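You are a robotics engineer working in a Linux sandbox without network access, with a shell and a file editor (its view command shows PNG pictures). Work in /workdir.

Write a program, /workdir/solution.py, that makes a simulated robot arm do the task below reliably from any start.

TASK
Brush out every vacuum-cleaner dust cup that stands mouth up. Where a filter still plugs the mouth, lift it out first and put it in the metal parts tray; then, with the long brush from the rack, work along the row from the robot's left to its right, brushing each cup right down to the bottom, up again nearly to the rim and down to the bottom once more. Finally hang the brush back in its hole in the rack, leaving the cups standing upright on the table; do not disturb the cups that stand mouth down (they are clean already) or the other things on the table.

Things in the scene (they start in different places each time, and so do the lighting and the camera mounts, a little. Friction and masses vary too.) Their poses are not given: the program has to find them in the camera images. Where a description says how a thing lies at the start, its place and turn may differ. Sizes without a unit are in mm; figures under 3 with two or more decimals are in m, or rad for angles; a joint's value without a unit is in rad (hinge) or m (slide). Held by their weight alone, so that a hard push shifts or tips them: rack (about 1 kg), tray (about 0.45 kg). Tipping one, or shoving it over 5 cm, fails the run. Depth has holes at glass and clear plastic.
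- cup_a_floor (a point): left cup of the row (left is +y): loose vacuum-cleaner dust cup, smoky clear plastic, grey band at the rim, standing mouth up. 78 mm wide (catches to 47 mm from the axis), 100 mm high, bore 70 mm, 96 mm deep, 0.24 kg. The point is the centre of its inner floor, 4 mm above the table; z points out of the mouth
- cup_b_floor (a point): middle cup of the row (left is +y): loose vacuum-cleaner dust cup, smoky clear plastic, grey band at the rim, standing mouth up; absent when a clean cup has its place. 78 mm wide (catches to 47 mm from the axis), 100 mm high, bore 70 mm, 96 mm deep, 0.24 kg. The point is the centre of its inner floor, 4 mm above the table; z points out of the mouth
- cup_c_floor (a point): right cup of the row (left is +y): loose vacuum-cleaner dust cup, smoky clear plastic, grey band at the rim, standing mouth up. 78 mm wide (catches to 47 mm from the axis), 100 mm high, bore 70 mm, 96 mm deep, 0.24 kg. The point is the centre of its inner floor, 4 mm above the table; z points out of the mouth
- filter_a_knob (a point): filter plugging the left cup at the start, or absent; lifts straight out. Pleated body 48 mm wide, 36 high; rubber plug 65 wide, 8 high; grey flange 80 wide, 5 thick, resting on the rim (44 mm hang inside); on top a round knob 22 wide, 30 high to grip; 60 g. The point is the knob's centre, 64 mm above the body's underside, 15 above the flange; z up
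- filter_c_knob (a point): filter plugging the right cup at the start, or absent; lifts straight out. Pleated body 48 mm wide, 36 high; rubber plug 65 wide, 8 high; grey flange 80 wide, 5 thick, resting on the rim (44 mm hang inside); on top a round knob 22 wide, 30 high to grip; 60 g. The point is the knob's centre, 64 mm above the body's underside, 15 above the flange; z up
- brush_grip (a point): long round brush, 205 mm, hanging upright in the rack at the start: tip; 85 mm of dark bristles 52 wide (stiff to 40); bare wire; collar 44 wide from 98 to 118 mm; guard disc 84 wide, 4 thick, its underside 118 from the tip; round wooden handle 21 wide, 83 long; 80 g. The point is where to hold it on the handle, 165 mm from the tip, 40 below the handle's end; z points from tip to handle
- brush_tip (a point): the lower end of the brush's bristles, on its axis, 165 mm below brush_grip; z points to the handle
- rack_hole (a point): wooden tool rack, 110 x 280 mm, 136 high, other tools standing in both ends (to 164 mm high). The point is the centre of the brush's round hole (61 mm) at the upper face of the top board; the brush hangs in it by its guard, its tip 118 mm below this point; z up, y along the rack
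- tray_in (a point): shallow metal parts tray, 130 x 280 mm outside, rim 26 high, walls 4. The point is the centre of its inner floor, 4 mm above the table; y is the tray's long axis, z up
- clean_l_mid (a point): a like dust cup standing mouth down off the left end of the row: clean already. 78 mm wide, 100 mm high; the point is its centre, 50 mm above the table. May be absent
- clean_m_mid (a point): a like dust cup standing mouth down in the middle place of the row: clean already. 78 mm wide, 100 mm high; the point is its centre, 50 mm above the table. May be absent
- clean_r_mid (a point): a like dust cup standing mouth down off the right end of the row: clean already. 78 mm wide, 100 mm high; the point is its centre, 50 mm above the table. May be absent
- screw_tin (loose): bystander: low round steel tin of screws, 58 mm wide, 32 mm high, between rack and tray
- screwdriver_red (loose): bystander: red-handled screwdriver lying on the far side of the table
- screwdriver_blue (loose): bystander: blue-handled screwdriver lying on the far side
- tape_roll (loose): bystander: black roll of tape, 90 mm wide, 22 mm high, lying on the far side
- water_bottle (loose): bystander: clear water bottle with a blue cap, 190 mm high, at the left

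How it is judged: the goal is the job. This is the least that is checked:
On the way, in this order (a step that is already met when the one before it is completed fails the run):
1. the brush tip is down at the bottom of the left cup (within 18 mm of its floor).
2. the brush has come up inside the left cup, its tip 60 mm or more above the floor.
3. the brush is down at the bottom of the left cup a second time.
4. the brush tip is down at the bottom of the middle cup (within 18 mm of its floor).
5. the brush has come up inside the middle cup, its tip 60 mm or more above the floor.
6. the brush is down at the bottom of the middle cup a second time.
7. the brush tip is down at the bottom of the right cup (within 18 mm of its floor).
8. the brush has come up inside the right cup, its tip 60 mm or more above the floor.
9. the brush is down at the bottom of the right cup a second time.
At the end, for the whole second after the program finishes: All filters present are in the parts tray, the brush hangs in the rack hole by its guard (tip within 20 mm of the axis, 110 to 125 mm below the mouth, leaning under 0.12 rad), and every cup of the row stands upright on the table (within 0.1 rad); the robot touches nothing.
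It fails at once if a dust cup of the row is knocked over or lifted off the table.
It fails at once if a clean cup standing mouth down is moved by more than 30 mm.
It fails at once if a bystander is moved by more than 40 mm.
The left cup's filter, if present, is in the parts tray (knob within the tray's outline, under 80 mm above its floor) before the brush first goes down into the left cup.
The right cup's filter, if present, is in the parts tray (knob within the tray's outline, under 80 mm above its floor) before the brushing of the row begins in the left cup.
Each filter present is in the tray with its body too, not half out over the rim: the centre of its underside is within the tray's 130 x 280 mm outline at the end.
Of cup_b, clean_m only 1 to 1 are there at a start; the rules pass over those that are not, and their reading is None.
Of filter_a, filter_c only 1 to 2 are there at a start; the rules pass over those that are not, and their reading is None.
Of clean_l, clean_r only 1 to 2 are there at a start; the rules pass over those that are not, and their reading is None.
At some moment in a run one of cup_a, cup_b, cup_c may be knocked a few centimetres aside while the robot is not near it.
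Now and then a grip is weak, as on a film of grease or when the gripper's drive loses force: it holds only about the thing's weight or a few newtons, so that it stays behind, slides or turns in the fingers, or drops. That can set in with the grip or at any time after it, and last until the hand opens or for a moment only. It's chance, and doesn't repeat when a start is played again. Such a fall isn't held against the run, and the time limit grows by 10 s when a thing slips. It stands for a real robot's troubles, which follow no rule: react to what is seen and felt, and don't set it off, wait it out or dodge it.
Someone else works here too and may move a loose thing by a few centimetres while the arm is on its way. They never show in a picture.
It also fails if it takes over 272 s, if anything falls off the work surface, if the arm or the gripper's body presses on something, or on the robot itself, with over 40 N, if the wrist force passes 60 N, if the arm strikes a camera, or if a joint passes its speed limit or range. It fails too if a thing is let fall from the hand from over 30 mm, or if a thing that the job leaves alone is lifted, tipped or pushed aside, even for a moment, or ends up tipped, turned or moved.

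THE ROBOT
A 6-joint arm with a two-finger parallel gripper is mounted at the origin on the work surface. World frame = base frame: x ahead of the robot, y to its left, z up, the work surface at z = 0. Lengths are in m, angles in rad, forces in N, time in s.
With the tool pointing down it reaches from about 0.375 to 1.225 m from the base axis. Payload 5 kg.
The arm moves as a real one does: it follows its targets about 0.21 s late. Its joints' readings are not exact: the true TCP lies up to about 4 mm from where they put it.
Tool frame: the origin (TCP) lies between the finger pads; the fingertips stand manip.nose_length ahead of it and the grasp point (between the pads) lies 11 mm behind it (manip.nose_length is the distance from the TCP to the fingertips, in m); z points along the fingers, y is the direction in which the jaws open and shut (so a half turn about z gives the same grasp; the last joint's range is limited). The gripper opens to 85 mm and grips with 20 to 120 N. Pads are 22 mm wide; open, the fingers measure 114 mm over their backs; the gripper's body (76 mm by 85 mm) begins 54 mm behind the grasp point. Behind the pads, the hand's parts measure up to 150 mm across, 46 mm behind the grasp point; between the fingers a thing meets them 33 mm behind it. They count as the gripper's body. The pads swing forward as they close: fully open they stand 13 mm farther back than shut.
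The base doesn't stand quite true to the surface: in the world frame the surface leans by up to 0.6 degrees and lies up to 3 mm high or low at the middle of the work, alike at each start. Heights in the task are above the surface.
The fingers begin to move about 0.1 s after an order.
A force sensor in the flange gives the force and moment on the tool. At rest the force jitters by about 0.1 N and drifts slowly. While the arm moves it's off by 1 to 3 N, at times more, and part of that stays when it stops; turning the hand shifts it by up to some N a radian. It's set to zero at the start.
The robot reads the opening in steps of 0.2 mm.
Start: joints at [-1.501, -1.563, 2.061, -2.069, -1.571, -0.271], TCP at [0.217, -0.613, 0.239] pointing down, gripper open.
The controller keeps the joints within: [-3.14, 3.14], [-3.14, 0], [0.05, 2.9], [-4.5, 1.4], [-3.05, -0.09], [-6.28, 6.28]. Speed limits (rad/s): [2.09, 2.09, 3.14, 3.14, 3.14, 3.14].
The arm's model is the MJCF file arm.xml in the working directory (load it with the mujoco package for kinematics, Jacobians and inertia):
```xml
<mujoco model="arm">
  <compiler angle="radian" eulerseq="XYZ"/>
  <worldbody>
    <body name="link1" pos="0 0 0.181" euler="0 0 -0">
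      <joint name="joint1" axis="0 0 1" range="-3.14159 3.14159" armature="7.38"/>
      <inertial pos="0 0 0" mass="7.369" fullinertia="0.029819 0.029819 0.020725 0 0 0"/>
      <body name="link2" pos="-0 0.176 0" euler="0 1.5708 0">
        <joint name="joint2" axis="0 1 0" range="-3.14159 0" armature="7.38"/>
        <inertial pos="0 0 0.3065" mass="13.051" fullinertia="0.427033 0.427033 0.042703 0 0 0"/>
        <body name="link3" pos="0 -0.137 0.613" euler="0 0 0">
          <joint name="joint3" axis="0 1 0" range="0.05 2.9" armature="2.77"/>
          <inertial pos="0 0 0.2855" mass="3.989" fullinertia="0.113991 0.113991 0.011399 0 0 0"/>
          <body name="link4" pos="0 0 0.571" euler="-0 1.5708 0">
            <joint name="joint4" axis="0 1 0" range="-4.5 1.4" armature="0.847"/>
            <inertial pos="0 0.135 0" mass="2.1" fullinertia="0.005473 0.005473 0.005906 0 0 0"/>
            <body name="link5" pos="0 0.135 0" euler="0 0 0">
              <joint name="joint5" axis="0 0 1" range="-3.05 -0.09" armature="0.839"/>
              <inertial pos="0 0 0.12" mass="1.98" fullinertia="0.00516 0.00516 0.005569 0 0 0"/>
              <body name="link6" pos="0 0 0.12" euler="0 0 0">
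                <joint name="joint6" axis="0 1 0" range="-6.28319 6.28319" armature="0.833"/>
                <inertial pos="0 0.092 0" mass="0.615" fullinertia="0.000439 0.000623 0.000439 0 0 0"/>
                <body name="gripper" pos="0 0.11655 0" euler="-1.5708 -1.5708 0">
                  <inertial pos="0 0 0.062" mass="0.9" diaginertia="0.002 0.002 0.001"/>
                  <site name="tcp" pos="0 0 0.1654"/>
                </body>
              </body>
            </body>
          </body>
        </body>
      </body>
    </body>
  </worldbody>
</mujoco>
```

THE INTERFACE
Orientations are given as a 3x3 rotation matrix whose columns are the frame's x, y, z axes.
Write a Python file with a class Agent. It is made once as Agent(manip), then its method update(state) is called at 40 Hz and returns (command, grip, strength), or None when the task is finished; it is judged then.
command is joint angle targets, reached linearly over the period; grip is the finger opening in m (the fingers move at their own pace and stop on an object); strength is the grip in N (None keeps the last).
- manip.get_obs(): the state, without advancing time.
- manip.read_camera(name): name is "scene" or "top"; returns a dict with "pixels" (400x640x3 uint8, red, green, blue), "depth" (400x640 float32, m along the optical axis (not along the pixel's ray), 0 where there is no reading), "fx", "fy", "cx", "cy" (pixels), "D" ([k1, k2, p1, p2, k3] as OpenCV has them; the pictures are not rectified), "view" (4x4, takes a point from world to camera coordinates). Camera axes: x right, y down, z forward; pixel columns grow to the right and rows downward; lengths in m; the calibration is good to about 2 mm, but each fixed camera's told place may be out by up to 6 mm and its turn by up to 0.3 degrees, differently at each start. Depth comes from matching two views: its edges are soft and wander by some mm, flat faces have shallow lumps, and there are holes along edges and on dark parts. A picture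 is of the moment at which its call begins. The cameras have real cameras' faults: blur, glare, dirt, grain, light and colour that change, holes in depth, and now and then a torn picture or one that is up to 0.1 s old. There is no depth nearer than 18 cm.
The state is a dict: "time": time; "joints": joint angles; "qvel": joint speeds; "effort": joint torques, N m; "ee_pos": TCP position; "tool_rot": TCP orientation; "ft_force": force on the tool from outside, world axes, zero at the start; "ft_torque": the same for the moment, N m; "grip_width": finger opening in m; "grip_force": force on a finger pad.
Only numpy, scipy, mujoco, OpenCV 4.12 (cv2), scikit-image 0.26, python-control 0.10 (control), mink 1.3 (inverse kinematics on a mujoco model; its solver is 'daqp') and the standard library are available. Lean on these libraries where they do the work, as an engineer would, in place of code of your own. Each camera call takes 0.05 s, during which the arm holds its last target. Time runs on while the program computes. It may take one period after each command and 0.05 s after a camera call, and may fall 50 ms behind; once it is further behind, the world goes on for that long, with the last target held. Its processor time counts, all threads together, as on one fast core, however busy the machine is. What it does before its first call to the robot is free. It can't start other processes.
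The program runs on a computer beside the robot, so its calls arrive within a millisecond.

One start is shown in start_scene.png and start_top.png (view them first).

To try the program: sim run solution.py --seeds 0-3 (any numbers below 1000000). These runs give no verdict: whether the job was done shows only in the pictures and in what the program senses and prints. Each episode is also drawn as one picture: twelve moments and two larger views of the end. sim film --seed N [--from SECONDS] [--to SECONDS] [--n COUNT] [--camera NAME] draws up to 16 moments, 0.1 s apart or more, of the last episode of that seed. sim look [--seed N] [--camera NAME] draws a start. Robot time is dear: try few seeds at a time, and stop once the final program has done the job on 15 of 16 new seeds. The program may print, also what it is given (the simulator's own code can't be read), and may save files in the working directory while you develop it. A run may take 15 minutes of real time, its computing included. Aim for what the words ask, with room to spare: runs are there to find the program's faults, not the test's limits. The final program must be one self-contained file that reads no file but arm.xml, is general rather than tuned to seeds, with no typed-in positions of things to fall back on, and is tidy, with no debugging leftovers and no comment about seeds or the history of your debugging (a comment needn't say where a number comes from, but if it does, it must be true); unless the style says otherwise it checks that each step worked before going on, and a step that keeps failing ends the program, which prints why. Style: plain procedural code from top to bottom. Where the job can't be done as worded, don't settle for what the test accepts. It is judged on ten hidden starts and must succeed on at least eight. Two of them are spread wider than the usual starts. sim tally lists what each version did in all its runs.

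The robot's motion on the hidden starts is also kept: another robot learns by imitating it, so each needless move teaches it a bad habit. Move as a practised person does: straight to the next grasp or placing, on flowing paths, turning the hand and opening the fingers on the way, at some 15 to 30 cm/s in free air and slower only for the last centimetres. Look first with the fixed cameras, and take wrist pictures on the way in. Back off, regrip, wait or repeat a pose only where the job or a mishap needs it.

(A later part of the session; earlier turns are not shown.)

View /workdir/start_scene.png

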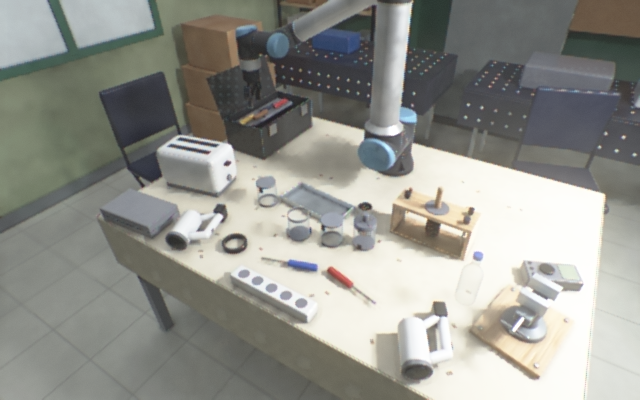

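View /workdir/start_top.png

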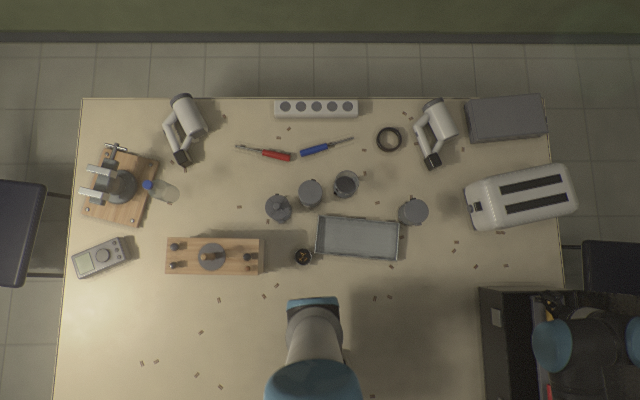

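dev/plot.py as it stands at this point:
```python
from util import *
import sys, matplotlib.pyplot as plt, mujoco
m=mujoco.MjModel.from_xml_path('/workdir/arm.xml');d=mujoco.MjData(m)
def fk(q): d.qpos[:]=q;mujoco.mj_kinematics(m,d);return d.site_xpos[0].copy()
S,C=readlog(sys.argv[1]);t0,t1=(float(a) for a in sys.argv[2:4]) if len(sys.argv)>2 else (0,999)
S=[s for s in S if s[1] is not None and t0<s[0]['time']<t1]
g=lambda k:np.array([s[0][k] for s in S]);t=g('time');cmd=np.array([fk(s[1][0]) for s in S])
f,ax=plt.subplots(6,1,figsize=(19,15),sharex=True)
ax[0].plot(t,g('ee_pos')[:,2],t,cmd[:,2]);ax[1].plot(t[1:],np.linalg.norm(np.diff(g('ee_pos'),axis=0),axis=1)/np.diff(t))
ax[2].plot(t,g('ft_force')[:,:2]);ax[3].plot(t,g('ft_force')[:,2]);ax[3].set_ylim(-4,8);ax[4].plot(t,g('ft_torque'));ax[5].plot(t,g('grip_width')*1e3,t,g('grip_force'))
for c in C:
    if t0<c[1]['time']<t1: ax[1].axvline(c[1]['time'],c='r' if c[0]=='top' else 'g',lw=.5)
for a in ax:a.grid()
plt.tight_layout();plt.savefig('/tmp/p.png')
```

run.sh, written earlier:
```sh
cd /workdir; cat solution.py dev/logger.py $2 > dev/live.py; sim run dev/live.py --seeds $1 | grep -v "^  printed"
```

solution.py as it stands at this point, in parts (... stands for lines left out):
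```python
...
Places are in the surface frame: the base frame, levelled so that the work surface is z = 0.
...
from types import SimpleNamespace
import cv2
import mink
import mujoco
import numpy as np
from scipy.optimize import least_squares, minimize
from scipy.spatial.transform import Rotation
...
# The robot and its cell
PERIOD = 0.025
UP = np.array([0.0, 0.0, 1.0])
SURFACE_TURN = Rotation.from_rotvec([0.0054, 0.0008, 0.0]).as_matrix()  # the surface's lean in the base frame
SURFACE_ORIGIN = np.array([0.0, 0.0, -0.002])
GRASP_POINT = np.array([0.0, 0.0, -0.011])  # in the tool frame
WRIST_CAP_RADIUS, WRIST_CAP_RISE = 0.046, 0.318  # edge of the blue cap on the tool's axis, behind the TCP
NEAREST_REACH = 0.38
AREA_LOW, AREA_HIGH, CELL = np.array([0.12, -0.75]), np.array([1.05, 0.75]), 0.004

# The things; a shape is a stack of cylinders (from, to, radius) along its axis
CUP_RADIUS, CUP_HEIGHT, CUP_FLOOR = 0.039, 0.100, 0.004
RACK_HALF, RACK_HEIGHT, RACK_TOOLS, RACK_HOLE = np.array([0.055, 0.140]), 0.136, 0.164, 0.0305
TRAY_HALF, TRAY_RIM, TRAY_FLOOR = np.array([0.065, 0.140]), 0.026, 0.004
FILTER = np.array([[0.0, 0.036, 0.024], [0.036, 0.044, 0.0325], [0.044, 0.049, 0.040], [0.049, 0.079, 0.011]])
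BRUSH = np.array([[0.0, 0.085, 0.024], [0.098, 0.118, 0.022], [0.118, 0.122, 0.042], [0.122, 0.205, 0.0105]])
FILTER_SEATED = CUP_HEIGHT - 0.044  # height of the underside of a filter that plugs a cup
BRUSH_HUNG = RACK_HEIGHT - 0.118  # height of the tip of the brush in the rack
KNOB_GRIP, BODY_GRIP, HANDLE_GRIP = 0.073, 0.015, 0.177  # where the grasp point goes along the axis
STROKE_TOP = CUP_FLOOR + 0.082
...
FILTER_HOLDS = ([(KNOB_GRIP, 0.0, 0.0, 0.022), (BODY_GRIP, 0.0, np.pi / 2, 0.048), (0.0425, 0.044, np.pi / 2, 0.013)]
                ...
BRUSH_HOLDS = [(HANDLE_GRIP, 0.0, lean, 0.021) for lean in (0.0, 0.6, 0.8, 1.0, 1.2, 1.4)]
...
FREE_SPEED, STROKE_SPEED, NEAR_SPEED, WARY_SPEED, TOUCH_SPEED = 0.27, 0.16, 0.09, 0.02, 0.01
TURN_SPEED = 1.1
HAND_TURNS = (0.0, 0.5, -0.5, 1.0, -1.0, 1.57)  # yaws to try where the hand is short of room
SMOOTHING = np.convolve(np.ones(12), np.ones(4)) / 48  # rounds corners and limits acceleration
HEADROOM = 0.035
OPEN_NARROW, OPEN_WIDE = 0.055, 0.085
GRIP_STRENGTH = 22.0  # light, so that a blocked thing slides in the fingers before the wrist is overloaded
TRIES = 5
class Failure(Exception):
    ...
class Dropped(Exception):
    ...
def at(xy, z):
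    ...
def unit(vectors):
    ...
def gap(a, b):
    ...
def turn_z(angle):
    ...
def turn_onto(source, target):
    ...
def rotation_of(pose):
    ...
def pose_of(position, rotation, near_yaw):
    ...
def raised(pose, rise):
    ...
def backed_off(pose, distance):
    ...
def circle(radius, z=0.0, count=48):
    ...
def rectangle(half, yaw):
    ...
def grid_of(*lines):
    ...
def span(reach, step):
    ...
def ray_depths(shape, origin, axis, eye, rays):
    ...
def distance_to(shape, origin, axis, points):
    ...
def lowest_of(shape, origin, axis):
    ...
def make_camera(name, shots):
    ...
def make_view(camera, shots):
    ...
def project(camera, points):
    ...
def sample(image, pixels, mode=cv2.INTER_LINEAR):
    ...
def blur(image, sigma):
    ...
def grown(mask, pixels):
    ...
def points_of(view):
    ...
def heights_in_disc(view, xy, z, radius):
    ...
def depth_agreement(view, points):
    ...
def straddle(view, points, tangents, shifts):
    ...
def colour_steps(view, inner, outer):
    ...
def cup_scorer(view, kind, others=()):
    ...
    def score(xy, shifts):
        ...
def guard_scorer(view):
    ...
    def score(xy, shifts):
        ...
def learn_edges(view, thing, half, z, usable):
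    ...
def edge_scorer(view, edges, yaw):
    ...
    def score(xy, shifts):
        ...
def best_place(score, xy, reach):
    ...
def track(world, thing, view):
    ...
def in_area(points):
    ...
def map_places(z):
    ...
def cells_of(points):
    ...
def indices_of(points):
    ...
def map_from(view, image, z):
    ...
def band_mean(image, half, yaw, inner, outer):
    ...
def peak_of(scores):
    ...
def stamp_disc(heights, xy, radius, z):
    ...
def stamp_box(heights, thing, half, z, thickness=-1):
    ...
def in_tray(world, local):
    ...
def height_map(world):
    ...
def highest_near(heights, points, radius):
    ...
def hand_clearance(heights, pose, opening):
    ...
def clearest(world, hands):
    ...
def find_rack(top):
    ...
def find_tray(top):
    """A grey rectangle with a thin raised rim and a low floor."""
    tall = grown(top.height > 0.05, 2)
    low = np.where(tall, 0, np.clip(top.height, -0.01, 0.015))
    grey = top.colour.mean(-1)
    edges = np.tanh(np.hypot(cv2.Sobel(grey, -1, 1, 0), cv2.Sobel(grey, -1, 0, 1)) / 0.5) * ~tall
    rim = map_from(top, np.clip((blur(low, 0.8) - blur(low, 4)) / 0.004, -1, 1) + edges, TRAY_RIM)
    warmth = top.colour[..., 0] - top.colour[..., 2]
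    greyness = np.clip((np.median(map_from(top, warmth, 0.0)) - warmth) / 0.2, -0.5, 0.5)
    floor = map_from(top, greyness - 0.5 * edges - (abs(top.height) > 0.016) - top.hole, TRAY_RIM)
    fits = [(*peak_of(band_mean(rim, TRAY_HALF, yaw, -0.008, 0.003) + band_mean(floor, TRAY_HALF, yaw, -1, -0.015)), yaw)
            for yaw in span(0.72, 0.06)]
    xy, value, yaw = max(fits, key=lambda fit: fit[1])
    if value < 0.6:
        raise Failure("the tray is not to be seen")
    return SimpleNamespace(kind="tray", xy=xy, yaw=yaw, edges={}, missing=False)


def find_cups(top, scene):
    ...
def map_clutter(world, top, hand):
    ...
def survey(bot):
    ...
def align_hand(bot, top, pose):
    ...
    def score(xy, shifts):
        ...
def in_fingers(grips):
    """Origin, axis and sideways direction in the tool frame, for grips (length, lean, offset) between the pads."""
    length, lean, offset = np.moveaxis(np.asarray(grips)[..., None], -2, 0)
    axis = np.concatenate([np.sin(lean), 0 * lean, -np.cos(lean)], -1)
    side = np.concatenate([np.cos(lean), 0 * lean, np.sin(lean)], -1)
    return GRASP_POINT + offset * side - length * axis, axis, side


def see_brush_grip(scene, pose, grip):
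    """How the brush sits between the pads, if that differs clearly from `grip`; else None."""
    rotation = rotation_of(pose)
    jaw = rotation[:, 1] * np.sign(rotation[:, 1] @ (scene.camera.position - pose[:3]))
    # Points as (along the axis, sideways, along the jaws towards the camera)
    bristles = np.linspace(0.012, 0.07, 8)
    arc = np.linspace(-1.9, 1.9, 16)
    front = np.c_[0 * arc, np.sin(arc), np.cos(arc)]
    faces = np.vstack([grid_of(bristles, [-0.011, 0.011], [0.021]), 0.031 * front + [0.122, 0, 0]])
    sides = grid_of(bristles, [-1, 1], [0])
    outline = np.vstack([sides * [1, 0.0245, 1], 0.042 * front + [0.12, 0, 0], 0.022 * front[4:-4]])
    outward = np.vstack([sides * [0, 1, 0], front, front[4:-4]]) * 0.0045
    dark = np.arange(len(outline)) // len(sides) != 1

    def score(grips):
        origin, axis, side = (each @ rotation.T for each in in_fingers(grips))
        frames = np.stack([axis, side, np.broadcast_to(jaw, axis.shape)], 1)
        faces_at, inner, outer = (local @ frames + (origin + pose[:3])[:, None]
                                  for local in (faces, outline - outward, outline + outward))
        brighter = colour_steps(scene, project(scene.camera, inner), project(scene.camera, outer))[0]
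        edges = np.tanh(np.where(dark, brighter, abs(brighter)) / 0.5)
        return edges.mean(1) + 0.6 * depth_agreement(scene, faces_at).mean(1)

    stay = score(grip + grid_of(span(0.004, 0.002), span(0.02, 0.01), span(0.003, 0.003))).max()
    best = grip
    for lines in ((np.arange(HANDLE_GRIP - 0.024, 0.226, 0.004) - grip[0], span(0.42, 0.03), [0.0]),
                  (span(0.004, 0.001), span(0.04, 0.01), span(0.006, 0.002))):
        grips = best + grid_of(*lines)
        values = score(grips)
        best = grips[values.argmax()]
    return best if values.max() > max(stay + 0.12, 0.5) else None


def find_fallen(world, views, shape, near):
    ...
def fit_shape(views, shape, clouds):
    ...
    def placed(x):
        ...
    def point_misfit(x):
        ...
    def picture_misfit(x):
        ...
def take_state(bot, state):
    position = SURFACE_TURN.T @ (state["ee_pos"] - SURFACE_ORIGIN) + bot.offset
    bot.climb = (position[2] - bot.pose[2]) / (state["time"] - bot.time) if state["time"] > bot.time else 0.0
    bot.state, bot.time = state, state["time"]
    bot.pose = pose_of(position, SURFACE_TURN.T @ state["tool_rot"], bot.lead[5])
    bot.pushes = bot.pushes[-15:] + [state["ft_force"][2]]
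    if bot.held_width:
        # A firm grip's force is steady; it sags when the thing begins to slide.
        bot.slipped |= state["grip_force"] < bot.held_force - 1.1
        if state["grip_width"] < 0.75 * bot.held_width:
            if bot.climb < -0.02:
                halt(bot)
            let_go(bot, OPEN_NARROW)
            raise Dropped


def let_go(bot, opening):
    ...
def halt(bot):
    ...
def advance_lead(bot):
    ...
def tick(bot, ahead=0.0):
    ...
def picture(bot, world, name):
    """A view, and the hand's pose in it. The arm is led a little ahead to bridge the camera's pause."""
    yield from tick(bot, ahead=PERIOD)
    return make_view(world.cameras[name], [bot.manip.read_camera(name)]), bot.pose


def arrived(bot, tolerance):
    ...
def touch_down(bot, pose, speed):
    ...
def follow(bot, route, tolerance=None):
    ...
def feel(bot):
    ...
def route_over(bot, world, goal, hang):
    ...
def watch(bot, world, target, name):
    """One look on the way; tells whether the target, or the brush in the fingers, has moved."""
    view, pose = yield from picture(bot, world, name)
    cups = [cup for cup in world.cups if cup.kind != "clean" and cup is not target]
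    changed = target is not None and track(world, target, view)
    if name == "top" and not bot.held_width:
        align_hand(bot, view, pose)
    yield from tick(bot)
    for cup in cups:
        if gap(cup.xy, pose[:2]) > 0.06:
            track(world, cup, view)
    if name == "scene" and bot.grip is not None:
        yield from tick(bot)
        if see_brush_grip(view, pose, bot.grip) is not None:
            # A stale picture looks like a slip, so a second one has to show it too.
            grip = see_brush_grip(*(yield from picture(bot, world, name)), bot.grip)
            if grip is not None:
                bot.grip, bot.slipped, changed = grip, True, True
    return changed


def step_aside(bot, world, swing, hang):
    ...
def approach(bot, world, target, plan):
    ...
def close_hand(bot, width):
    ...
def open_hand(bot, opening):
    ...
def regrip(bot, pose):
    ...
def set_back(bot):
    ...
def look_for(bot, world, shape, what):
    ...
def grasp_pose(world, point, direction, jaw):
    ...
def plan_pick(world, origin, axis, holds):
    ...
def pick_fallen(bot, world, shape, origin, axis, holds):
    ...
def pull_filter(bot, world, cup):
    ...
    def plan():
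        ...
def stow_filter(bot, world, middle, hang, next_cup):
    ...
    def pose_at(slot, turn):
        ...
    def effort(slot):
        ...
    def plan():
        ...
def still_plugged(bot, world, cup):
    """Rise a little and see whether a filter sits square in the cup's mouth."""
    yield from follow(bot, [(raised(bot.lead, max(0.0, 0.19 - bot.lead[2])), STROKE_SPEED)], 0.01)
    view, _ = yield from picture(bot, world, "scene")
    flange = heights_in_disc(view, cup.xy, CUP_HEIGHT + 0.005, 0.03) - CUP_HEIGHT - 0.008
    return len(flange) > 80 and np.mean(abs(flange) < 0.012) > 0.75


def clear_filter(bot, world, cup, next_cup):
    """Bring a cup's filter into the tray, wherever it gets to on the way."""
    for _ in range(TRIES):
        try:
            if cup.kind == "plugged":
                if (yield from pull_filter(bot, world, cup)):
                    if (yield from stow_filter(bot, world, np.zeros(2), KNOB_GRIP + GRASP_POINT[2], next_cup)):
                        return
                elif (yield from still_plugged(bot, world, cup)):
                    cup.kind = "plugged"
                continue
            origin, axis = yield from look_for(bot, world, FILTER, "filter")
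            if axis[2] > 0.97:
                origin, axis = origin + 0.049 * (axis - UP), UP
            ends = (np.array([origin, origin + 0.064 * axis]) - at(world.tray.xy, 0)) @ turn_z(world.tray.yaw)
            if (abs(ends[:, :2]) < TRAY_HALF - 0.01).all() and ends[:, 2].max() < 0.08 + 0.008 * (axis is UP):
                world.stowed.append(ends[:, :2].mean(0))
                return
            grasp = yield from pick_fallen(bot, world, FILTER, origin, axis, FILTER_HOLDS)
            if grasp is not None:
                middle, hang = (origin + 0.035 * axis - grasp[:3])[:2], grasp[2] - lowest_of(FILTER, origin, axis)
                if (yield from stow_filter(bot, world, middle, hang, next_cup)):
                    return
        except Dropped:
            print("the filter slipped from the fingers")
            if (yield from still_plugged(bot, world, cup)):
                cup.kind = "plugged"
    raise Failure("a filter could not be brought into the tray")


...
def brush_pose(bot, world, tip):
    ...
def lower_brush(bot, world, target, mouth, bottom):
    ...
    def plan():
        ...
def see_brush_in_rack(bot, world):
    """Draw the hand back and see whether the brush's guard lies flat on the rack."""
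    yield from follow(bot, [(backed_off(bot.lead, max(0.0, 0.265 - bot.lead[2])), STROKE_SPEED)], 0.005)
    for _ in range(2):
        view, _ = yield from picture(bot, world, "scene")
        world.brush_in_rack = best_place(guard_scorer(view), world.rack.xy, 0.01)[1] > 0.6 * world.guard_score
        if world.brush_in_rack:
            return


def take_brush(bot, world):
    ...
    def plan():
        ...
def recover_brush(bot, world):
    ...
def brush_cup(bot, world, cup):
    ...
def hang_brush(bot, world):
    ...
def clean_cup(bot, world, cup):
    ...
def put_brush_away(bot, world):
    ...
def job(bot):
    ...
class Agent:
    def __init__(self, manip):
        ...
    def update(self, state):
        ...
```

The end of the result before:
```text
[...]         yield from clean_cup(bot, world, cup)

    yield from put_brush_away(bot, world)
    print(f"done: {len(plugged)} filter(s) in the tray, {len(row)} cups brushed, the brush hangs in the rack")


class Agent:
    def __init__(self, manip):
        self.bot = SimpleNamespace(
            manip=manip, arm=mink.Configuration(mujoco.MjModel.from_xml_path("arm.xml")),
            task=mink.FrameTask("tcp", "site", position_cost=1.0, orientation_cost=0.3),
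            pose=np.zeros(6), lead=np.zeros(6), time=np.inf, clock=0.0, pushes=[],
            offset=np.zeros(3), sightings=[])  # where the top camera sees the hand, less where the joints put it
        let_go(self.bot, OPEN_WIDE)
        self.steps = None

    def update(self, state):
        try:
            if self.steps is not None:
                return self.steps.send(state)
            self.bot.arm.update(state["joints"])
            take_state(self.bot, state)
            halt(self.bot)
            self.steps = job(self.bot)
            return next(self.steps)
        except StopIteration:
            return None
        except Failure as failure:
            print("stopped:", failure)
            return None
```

```bash
cd /workdir && sed -n 308,375p solution.py; ls dev logs | head -80; cat dev/run.sh dev/util.py dev/ed.py; cat dev/logger.py 2>/dev/null; sim tally
```

```text
def learn_edges(view, thing, half, z, usable):
    """The colour edges of a flat-topped thing, lifted to its top: places and tangents in its own frame, and steps."""
    camera = view.camera
    smooth = blur(view.colour, 0.6)
    gx, gy = (cv2.Sobel(smooth, -1, *order) for order in ((1, 0), (0, 1)))
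    thin = cv2.Canny((500 * gx).astype(np.int16), (500 * gy).astype(np.int16), 80, 140, L2gradient=True)
    rows, columns = np.nonzero((thin > 0) & usable & (camera.rays[..., 2] < -0.2))
    channel = np.hypot(gx[rows, columns], gy[rows, columns]).argmax(1)
    along = np.c_[gy[rows, columns, channel], -gx[rows, columns, channel], np.zeros(len(rows))] @ camera.rotation.T
    rays = camera.rays[rows, columns]
    points, ahead = (camera.position + each * (z - camera.position[2]) / each[:, 2:]
                     for each in (rays, rays + 0.001 * unit(along)))
    turn = turn_z(thing.yaw)
    local = (points - at(thing.xy, 0)) @ turn
    chosen = np.flatnonzero((abs(local[:, :2]) < half + 0.008).all(1))
    chosen = chosen[np.linspace(0, len(chosen) - 1, 110).astype(int)]
    tangents = unit(ahead - points)[chosen]
    inner, outer = straddle(view, points[chosen], tangents, np.zeros((1, 3)))
    return local[chosen], tangents @ turn, (sample(view.colour, outer) - sample(view.colour, inner))[0]


def edge_scorer(view, edges, yaw):
    """How well the learnt edges of the rack or the tray show again."""
    points, tangents, steps = edges
    weights = (steps / (np.sum(steps ** 2, axis=1, keepdims=True) + 0.003)).astype(np.float32)
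    shown = (~view.hidden).astype(np.float32)

    def score(xy, shifts):
        inner, outer = straddle(view, points @ turn_z(yaw).T + at(xy, 0), tangents @ turn_z(yaw).T, shifts)
        match = np.einsum("spc,pc->sp", sample(view.colour, outer) - sample(view.colour, inner), weights)
        return (np.clip(match, -0.5, 1.2) * sample(shown, inner)).mean(1)
    return score


def best_place(score, xy, reach):
    """The best place within reach of xy, and its score."""
    step = min(max(0.004, reach / 40), reach / 2)
    for line in (span(reach, step), span(step, step / 4)):
        shifts = grid_of(line, line, [0.0])
        values = score(xy, shifts)
        xy = xy + shifts[values.argmax(), :2]
    return xy, values.max()


def track(world, thing, view):
    """Follow a cup, the rack or the tray if it has been moved; tells whether it has.

    A cup is marked missing while its place shows bare table and it is not seen elsewhere.
    """
    name = view.camera.name
    is_cup = thing.kind not in ("rack", "tray")
    bias = world.cup_bias[name] if is_cup else np.zeros(2)
    if is_cup:
        score = cup_scorer(view, thing.kind, [cup.xy + bias for cup in world.cups if cup is not thing])
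    else:
        score = edge_scorer(view, thing.edges[name], thing.yaw)
    here, yaw = thing.xy + bias, thing.yaw
    stay = score(here, np.zeros((1, 3)))[0]
    there, value = best_place(score, here, 0.056)
    if is_cup:
        thing.missing = stay < -0.1 or (thing.missing and stay < 0.25)
        if value < 0.4 and (thing.missing or stay < 0):
            farther = best_place(score, here, 0.24)
            there, value = farther if farther[1] > 0.4 else (there, value)
    if gap(here, there) < (0.003 if name == "top" else 0.008):
        return False
    if not is_cup:
        there, value, yaw = max(((*best_place(edge_scorer(view, thing.edges[name], turned), there, 0.012), turned)
dev:
b0.py
base.py
cap.py
crops.py
ed.py
fall.py
h.py
inj.py
inj2.py
live.py
logger.py
mont.py
p.py
plot.py
run.sh
t1.py
t2.py
t3.py
t4.py
t5.py
t6.py
t7.py
t8.py
util.py
vis.py

logs:
14930_590
14930_769
14930_857
14930_936
15051_4
15051_457
15051_588
15051_603
15497_308
15497_821
15497_901
15497_996
15877_3
15877_41
15877_684
15877_879
16139_116
16139_286
16139_886
16266_140
16266_16
16266_293
16266_37
cd /workdir; cat solution.py dev/logger.py $2 > dev/live.py; sim run dev/live.py --seeds $1 | grep -v "^  printed"
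import pickle,glob,cv2,numpy as np
fs=sorted(glob.glob('/workdir/data/cap*'))
def load(i): return pickle.load(open(fs[i],'rb'))[1]
def K(c): return np.array([[c['fx'],0,c['cx']],[0,c['fy'],c['cy']],[0,0,1]])
def cloud(c,d=None):
    u,v=np.meshgrid(np.arange(640.),np.arange(400.))
    n=cv2.undistortPoints(np.stack([u,v],-1).reshape(-1,1,2),K(c),c['D']).reshape(400,640,2)
    d=c['depth'] if d is None else d
    P=np.dstack([n*d[...,None],d]);T=np.linalg.inv(c['view'])
    W=P@T[:3,:3].T+T[:3,3];W[d<=0]=np.nan
    return W
def readlog(f):
    S=[];C=[]
    with open(f if f[0]=='/' else '/workdir/'+f,'rb') as h:
        while True:
            try: r=pickle.load(h)
            except Exception: break
            (S if r[0]=='st' else C).append(r[1:])
    return S,C
def readlog(d):
    S=[];C=[];d='/workdir/'+d
    with open(d+'/st','rb') as h:
        while True:
            try: S.append(pickle.load(h))
            except Exception: break
    for f in sorted(glob.glob(d+'/*.pkl')):
        n,st,c=pickle.load(open(f,'rb'));c['depth']=c['depth'].astype(np.float32)/1e4;C.append((n,st,c))
    return S,C
import re
def edit(pairs=(), funcs=None, path='/workdir/solution.py'):
    s=open(path).read()
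    for name,new in (funcs or {}).items():
        m=re.search(r'^def '+name+r'\(.*?(?=^\S)',s+'X',re.S|re.M) ; assert m,name
        s=s[:m.start()]+(new.strip('\n')+'\n\n\n' if new else '')+s[m.end():]
    for a,b in pairs:
        assert s.count(a)==1,(s.count(a),a); s=s.replace(a,b)
    open(path,'w').write(s)

import os as _os, time as _time, pickle as _pk, builtins as _b
_Inner = Agent
_now = [0.0]
def print(*a): _b.print('%.1f' % _now[0], *a)
_np = np.set_printoptions(precision=3, suppress=True, linewidth=200)
_track, _see, _feel, _align, _ff, _close = track, see_brush_grip, feel, align_hand, find_fallen, close_hand
def track(world, thing, view):
    old = thing.xy; r = _track(world, thing, view)
    if r: print('  moved', thing.kind, view.camera.name, old, ((thing.xy - old) * 1e3).round())
    return r
def see_brush_grip(*a):
    r = _see(*a)
    if r is not None: print('  grip', r)
    return r
def feel(bot):
    r = yield from _feel(bot)
    if bot.held_width or r: _ev.append('%.1f:%s' % (_now[0], r and round(r * 1e3, 1)))
    return r
def find_fallen(*a):
    r = _ff(*a); print('  fallen', r); return r
_ev = []
class _M:
    def __init__(s, m, d): s.m, s.d, s.nose_length, s.k = m, d, m.nose_length, 0
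    def get_obs(s): return s.m.get_obs()
    def read_camera(s, n):
        st = s.m.get_obs(); c = s.m.read_camera(n); s.k += 1
        with open(f'{s.d}/{s.k:04d}.pkl', 'wb') as f: _pk.dump((n, st, dict(c, depth=(c['depth'] * 1e4).clip(0, 65000).astype(np.uint16))), f)
        return c
class Agent:
    def __init__(s, manip):
        d = f'logs/{int(_time.time()) % 100000}_{np.random.default_rng().integers(1000)}'; _os.makedirs(d); print('LOG', d)
        s.f = open(d + '/st', 'wb', buffering=0); s.a = _Inner(_M(manip, d))
    def update(s, st):
        _now[0] = st['time']
        out = s.a.update(st)
        if out is not None and 'inject' in globals(): out = inject(s.a.bot, st, out)
        _pk.dump((st, out), s.f)
        if out is None: print('contacts', *_ev, 'offset', s.a.bot.offset * 1e3, np.std(s.a.bot.sightings, 0) * 1e3, len(s.a.bot.sightings))
        return out
_fs = fit_shape
def fit_shape(*a):
    r = _fs(*a); print('    fit', [len(c) for c in a[2]], round(r[0], 2)); return r
version 1, dev/cap.py: 48 runs, on seeds 0-23,100-123; peak wrist force 0 N, highest fall 0 mm, largest shift of a thing to be left alone 0 mm
version 2, dev/b0.py: 3 runs, on seeds 0-2; peak wrist force 39 N, highest fall 0 mm, largest shift of a thing to be left alone 0 mm
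version 3, dev/live.py: 4 runs, on seeds 0-3; peak wrist force 22 N, highest fall 0 mm, largest shift of a thing to be left alone 0 mm
version 4, dev/live.py: 4 runs, on seeds 4-7; peak wrist force 70 N, highest fall 89 mm, largest shift of a thing to be left alone 3 mm
version 5, dev/live.py: 4 runs, on seeds 8-11; peak wrist force 26 N, highest fall 133 mm, largest shift of a thing to be left alone 0 mm
version 6, dev/live.py: 4 runs, on seeds 12-15; peak wrist force 26 N, highest fall 137 mm, largest shift of a thing to be left alone 6 mm
version 7, dev/live.py: 3 runs, on seeds 12-14; peak wrist force 22 N, highest fall 78 mm, largest shift of a thing to be left alone 0 mm
version 8, dev/live.py: 4 runs, on seeds 16-19; peak wrist force 25 N, highest fall 0 mm, largest shift of a thing to be left alone 0 mm
The program as it stands hasn't run.
```

```bash
cd /workdir/dev && cat > t9.py <<'E'
import sys; sys.path.insert(0,'/workdir')
import numpy as np, cv2, os
os.chdir('/workdir')
from util import readlog
import solution as s
np.set_printoptions(precision=4,suppress=True,linewidth=200)
S,C=readlog('logs/'+sys.argv[1])
t0,t1=map(float,sys.argv[2:4])
for st,out in S:
    if t0<st['time']<t1 and round(st['time']/0.025)%2==0: print('%.3f'%st['time'],st['ee_pos'],st['grip_width'],round(st['grip_force'],2),st['ft_force'].round(1))
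ims=[]
for n,st,c in C:
    if t0<st['time']<t1 and n=='scene':
        print(n,st['time'],st['ee_pos'])
        p=c['view']@np.r_[st['ee_pos'],1];u=int(c['fx']*p[0]/p[2]+c['cx']);v=int(c['fy']*p[1]/p[2]+c['cy'])
        im=np.pad(c['pixels'],((100,100),(100,100),(0,0)))[v+70:v+210,u+50:u+150]
        ims.append(cv2.resize(im[...,::-1],None,fx=3,fy=3))
cv2.imwrite('/tmp/p.png',np.hstack(ims))
E
python t9.py 16266_37 14.4 17.5
```

View /tmp/p.png

```text
14.450 [ 0.5394 -0.083   0.3585] 0.020444999999999998 22.16 [-0.9 -2.1 -0.3]
14.500 [ 0.5382 -0.0703  0.36  ] 0.020444999999999998 22.16 [-0.2 -1.5  0.2]
14.600 [ 0.5357 -0.0436  0.3615] 0.020444999999999998 22.16 [-0.3  2.  -0.8]
14.650 [ 0.5345 -0.0319  0.3619] 0.020444999999999998 22.17 [-1.6 -1.9 -1. ]
14.700 [ 0.5334 -0.0198  0.3619] 0.020444999999999998 22.16 [-2.  -2.1 -0.7]
14.750 [ 0.5322 -0.007   0.3611] 0.020444999999999998 22.16 [-1.1 -1.9 -2.6]
14.800 [0.531  0.0052 0.3591] 0.020444999999999998 22.16 [-1.4  0.5  0.9]
14.850 [0.5299 0.0162 0.3555] 0.020444999999999998 22.16 [0.4 0.7 0.2]
14.900 [0.529  0.0256 0.3503] 0.020444999999999998 22.17 [-0.1 -0.9 -0.7]
14.950 [0.5283 0.0335 0.3431] 0.020444999999999998 22.17 [ 0.1  0.1 -1.3]
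15.050 [0.5271 0.0448 0.3245] 0.020444999999999998 22.17 [ 0.5 -2.2  0.2]
15.100 [0.5265 0.0486 0.3147] 0.020444999999999998 22.17 [ 0.1 -0.7 -1.3]
15.150 [0.5261 0.0513 0.3064] 0.020444999999999998 22.17 [ 0.4 -0.9 -1.1]
15.200 [0.526  0.0533 0.2979] 0.020444999999999998 22.17 [ 0.5 -1.6 -0.5]
15.250 [0.5257 0.0546 0.2897] 0.020444999999999998 22.17 [-0.4  0.2 -1.4]
15.350 [0.5255 0.0562 0.2757] 0.020444999999999998 22.17 [-0.3 -1.3 -1.8]
15.450 [0.5254 0.0567 0.265 ] 0.020444999999999998 22.17 [ 0.1 -0.6  1. ]
15.500 [0.5253 0.0569 0.26  ] 0.020444999999999998 22.17 [ 0.2 -0.4 -7.7]
15.550 [0.5244 0.0569 0.2628] 0.020444999999999998 22.12 [-0.6  0.3 -5.2]
15.650 [0.5257 0.0565 0.2776] 0.020444999999999998 22.12 [-0.1 -0.6 -1.3]
15.750 [0.5258 0.0565 0.2821] 0.020444999999999998 22.15 [ 0.6 -0.8 -0.2]
15.800 [0.5255 0.0566 0.2804] 0.020444999999999998 22.15 [ 0.2 -1.1 -0.9]
15.850 [0.5254 0.0568 0.2776] 0.020444999999999998 22.16 [-0.7 -0.6  0.8]
15.950 [0.5253 0.0571 0.2681] 0.020444999999999998 22.15 [ 0.7 -0.8  0. ]
16.050 [0.5251 0.0573 0.2588] 0.020444999999999998 22.16 [-0.  -1.1 -0.4]
16.100 [0.5249 0.0574 0.2546] 0.020444999999999998 22.15 [ 0.9 -0.4 -7.3]
16.150 [0.5242 0.0575 0.2571] 0.020444999999999998 22.15 [-0.1 -0.7 -4.6]
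16.200 [0.5248 0.0574 0.2642] 0.020444999999999998 22.15 [ 0.6 -1.  -1. ]
16.250 [0.5252 0.0573 0.2698] 0.020444999999999998 22.15 [-0.1 -0.6  0.4]
16.300 [0.5252 0.0574 0.2729] 0.020444999999999998 22.15 [ 0.6 -0.9 -0.2]
16.350 [0.5251 0.0577 0.2736] 0.020444999999999998 22.16 [-0.2 -0.8 -0.6]
16.400 [0.5248 0.0579 0.2725] 0.020444999999999998 22.16 [-0.7 -1.  -0.1]
16.450 [0.5245 0.0582 0.27  ] 0.020444999999999998 22.16 [-0.3 -0.3 -0.3]
16.500 [0.5243 0.0584 0.2667] 0.020444999999999998 22.16 [ 0.5 -0.6  0.3]
16.550 [0.5242 0.0585 0.2629] 0.020444999999999998 22.16 [ 0.6 -1.4 -0.4]
16.600 [0.5241 0.0586 0.2588] 0.020444999999999998 22.16 [-0.1 -1.9 -0.6]
16.650 [0.524  0.0587 0.2545] 0.020444999999999998 22.16 [-0.4 -1.6 -0.4]
16.700 [0.524  0.0588 0.2502] 0.020444999999999998 22.16 [ 0.4 -0.6 -0.3]
16.750 [0.524  0.0588 0.2458] 0.020444999999999998 22.16 [-0.5 -1.7 -1.4]
16.800 [0.524  0.0588 0.2413] 0.020444999999999998 22.16 [-0.6 -1.3 -1.9]
16.850 [0.5239 0.0589 0.2369] 0.020444999999999998 22.16 [-0.4 -1.6 -0.8]
16.900 [0.524  0.0589 0.2324] 0.020444999999999998 22.16 [-0.8 -1.  -1. ]
16.950 [0.524  0.0589 0.2279] 0.020444999999999998 22.16 [-0.9 -0.3 -0.6]
17.000 [0.5239 0.059  0.2234] 0.020444999999999998 22.16 [-1.  -0.3 -0.1]
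17.050 [0.5239 0.059  0.2189] 0.020444999999999998 22.16 [-0.3 -0.8 -0.4]
17.100 [0.5239 0.059  0.2144] 0.020444999999999998 22.16 [ 0.2 -1.2 -0.2]
17.150 [0.5239 0.059  0.2101] 0.020444999999999998 22.16 [-0.2  0.1 -1.3]
17.200 [0.5239 0.059  0.2061] 0.020444999999999998 22.16 [-0.6 -0.4 -0.6]
17.250 [0.5238 0.0591 0.2024] 0.020444999999999998 22.16 [ 0.1 -1.1 -1.4]
17.300 [0.5238 0.0591 0.1993] 0.020444999999999998 22.16 [-0.9 -1.3 -1.3]
17.350 [0.5238 0.0592 0.1966] 0.020444999999999998 22.16 [ 0.2 -1.3 -1. ]
17.400 [0.5238 0.0591 0.1944] 0.020444999999999998 22.16 [ 0.  -0.6 -1. ]
17.450 [0.5238 0.0591 0.1926] 0.020444999999999998 22.16 [ 0.1 -1.1 -1.3]
scene 14.5 [ 0.5382 -0.0703  0.36  ]
scene 14.975 [0.5279 0.0369 0.3389]
scene 15.25 [0.5257 0.0546 0.2897]
scene 15.375 [0.5253 0.0564 0.2729]
scene 15.55 [0.5244 0.0569 0.2628]
scene 15.675 [0.5257 0.0565 0.2798]
scene 15.85 [0.5254 0.0568 0.2776]
scene 15.975 [0.5251 0.0572 0.2657]
```

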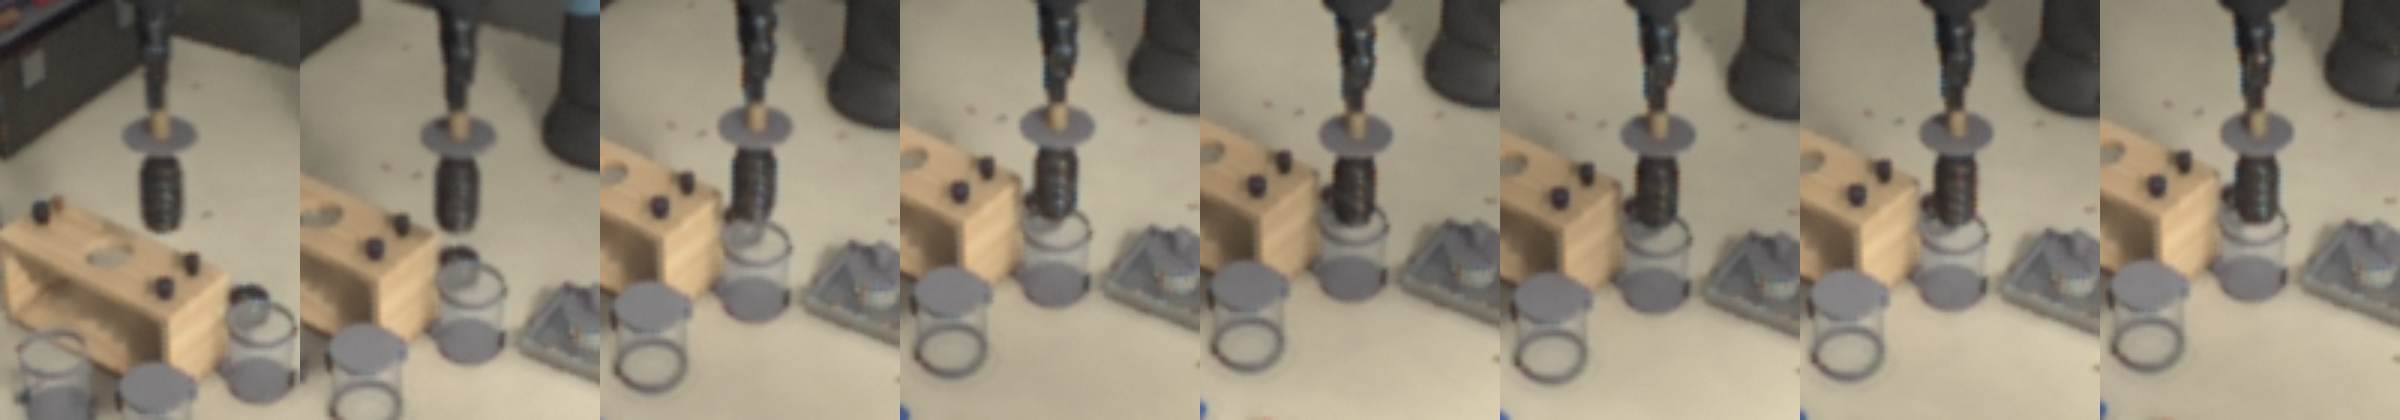

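```bash
cd /workdir/dev && cat > /tmp/e.py <<'E'
import sys; sys.path.insert(0,'/workdir/dev')
from ed import edit
edit(pairs=[
('''def see_brush_grip(scene, pose, grip):
    """How the brush sits between the pads, if that differs clearly from `grip`; else None."""
    rotation = rotation_of(pose)
''','''def see_brush_grip(bot, scene, pose, velocity):
    """How the brush sits between the pads, if that differs clearly from the grip believed; else None."""
    rotation, grip = rotation_of(pose), bot.grip
'''),
('''    def score(grips):
        origin, axis, side''','''    def score(grips, age=0.0):
        origin, axis, side'''),
('(origin + pose[:3])[:, None]','(origin + pose[:3] - age * velocity)[:, None]'),
('''    stay = score(grip + grid_of(span(0.004, 0.002), span(0.02, 0.01), span(0.003, 0.003))).max()
''','''    # An old picture of a moving hand must not pass for a slip.
    unchanged = grip + grid_of(span(0.004, 0.002), span(0.02, 0.01), span(0.003, 0.003))
    stay = max(score(unchanged, age).max() for age in np.linspace(0, PICTURE_AGE, 5))
'''),
('''NEAREST_REACH = 0.38
''','''NEAREST_REACH = 0.38
PICTURE_AGE = 0.1  # at most
'''),
('''    bot.climb = (position[2] - bot.pose[2]) / (state["time"] - bot.time) if state["time"] > bot.time else 0.0
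    bot.state, bot.time = state, state["time"]
''','''    bot.velocity = (position - bot.pose[:3]) / (state["time"] - bot.time) if state["time"] > bot.time else np.zeros(3)
    bot.state, bot.time, bot.climb = state, state["time"], bot.velocity[2]
'''),
('''    view, pose = yield from picture(bot, world, name)
    cups = [cup for cup in world.cups if cup.kind != "clean" and cup is not target]
    changed = target is not None and track(world, target, view)
''','''    view = yield from picture(bot, world, name)
    pose, velocity = bot.pose, bot.velocity
    cups = [cup for cup in world.cups if cup.kind != "clean" and cup is not target]
    changed = track(world, target, view)
'''),
('''        if see_brush_grip(view, pose, bot.grip) is not None:
            # A stale picture looks like a slip, so a second one has to show it too.
            grip = see_brush_grip(*(yield from picture(bot, world, name)), bot.grip)
''','''        if see_brush_grip(bot, view, pose, velocity) is not None:
            # A torn picture looks like a slip, so a second one has to show it too.
            view = yield from picture(bot, world, name)
            grip = see_brush_grip(bot, view, bot.pose, bot.velocity)
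'''),
('''"""A view, and the hand's pose in it. The arm is led a little ahead to bridge the camera's pause."""''','''"""A view taken on the move. The arm is led a little ahead to bridge the camera's pause."""'''),
('[bot.manip.read_camera(name)]), bot.pose','[bot.manip.read_camera(name)])'),
('''    view, _ = yield from picture(bot, world, "scene")
    flange''','''    view = yield from picture(bot, world, "scene")
    flange'''),
('''        view, _ = yield from picture(bot, world, "scene")''','''        view = yield from picture(bot, world, "scene")'''),
('''    fits = [(*peak_of(band_mean(rim, TRAY_HALF, yaw, -0.008, 0.003) + band_mean(floor, TRAY_HALF, yaw, -1, -0.015)), yaw)
            for yaw in span(0.72, 0.06)]''','''    fits = [(*peak_of(band_mean(rim, TRAY_HALF, yaw, -0.008, 0.003) + band_mean(floor, TRAY_HALF, yaw, -1, -0.015)),
             yaw) for yaw in span(0.72, 0.06)]'''),
('''            if axis[2] > 0.97:
                origin, axis = origin + 0.049 * (axis - UP), UP
''','''            upright = axis[2] > 0.97
            if upright:
                origin, axis = origin + 0.049 * (axis - UP), UP
'''),
('''            if (abs(ends[:, :2]) < TRAY_HALF - 0.01).all() and ends[:, 2].max() < 0.08 + 0.008 * (axis is UP):
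''','''            resting = origin[2] < TRAY_RIM - 0.002 if upright else ends[:, 2].max() < 0.08
            if resting and (abs(ends[:, :2]) < TRAY_HALF - 0.01).all():
'''),
])
E
python /tmp/e.py; cd ..; awk 'length>120{print FILENAME": "FNR}' solution.py; python -m pyflakes solution.py 2>&1 | head; grep -n "picture(" solution.py
cat > dev/t10.py <<'E'
import sys; sys.path.insert(0,'/workdir')
import numpy as np, os, time
from types import SimpleNamespace as NS
os.chdir('/workdir')
from util import readlog
import solution as s
np.set_printoptions(precision=3,suppress=True,linewidth=200)
for d in sys.argv[1:]:
    S,C=readlog('logs/'+d)
    it=iter(C[:6])
    bot=NS(manip=NS(read_camera=lambda n: next(it)[2]),pose=np.r_[S[0][0]['ee_pos'],0,0,0],offset=np.zeros(3),sightings=[],grip=np.array([s.HANDLE_GRIP,0,0]))
    w=s.survey(bot); T=np.array([x[0]['time'] for x in S]); n_=0; print(d)
    for n,st,c in C[6:]:
        pose=s.pose_of(s.SURFACE_TURN.T@(st['ee_pos']-s.SURFACE_ORIGIN)+bot.offset,s.SURFACE_TURN.T@st['tool_rot'],w.yaw)
        v=s.make_view(w.cameras[n],[c])
        if n=='top' and st['grip_width']>0.04: s.align_hand(bot,v,pose)
        if n=='scene' and 0.0200<st['grip_width']<0.0209:
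            i=np.searchsorted(T,st['time']-1e-6); a,b=S[i][0],S[i-1][0]
            vel=(a['ee_pos']-b['ee_pos'])/(a['time']-b['time'])
            t=time.process_time(); r=s.see_brush_grip(bot,v,pose,vel); t=time.process_time()-t; n_+=1
            if r is not None: print('  %.2f'%st['time'],r,vel,st['grip_force'])
    print('  n',n_,t)
E
cd dev; python t10.py 16266_37 16266_293 16266_140 16266_16 14930_590 14930_769 14930_857 14930_936; python plot.py logs/16266_293 18 27
```

View /tmp/p.png

```text
773:def picture(bot, world, name):
838:    view = yield from picture(bot, world, name)
852:            view = yield from picture(bot, world, name)
1079:    view = yield from picture(bot, world, "scene")
1144:        view = yield from picture(bot, world, "scene")
16266_37
  n 19 0.01009964299999977
16266_293
  n 13 0.00868509900000003
16266_140
  n 17 0.010197373999999648
16266_16
  n 13 0.010156302999999589
14930_590
  n 13 0.008604889999999976
14930_769
  n 18 0.01022135400000046
14930_857
  n 18 0.00875560000000064
14930_936
  n 14 0.010007922999999863
```

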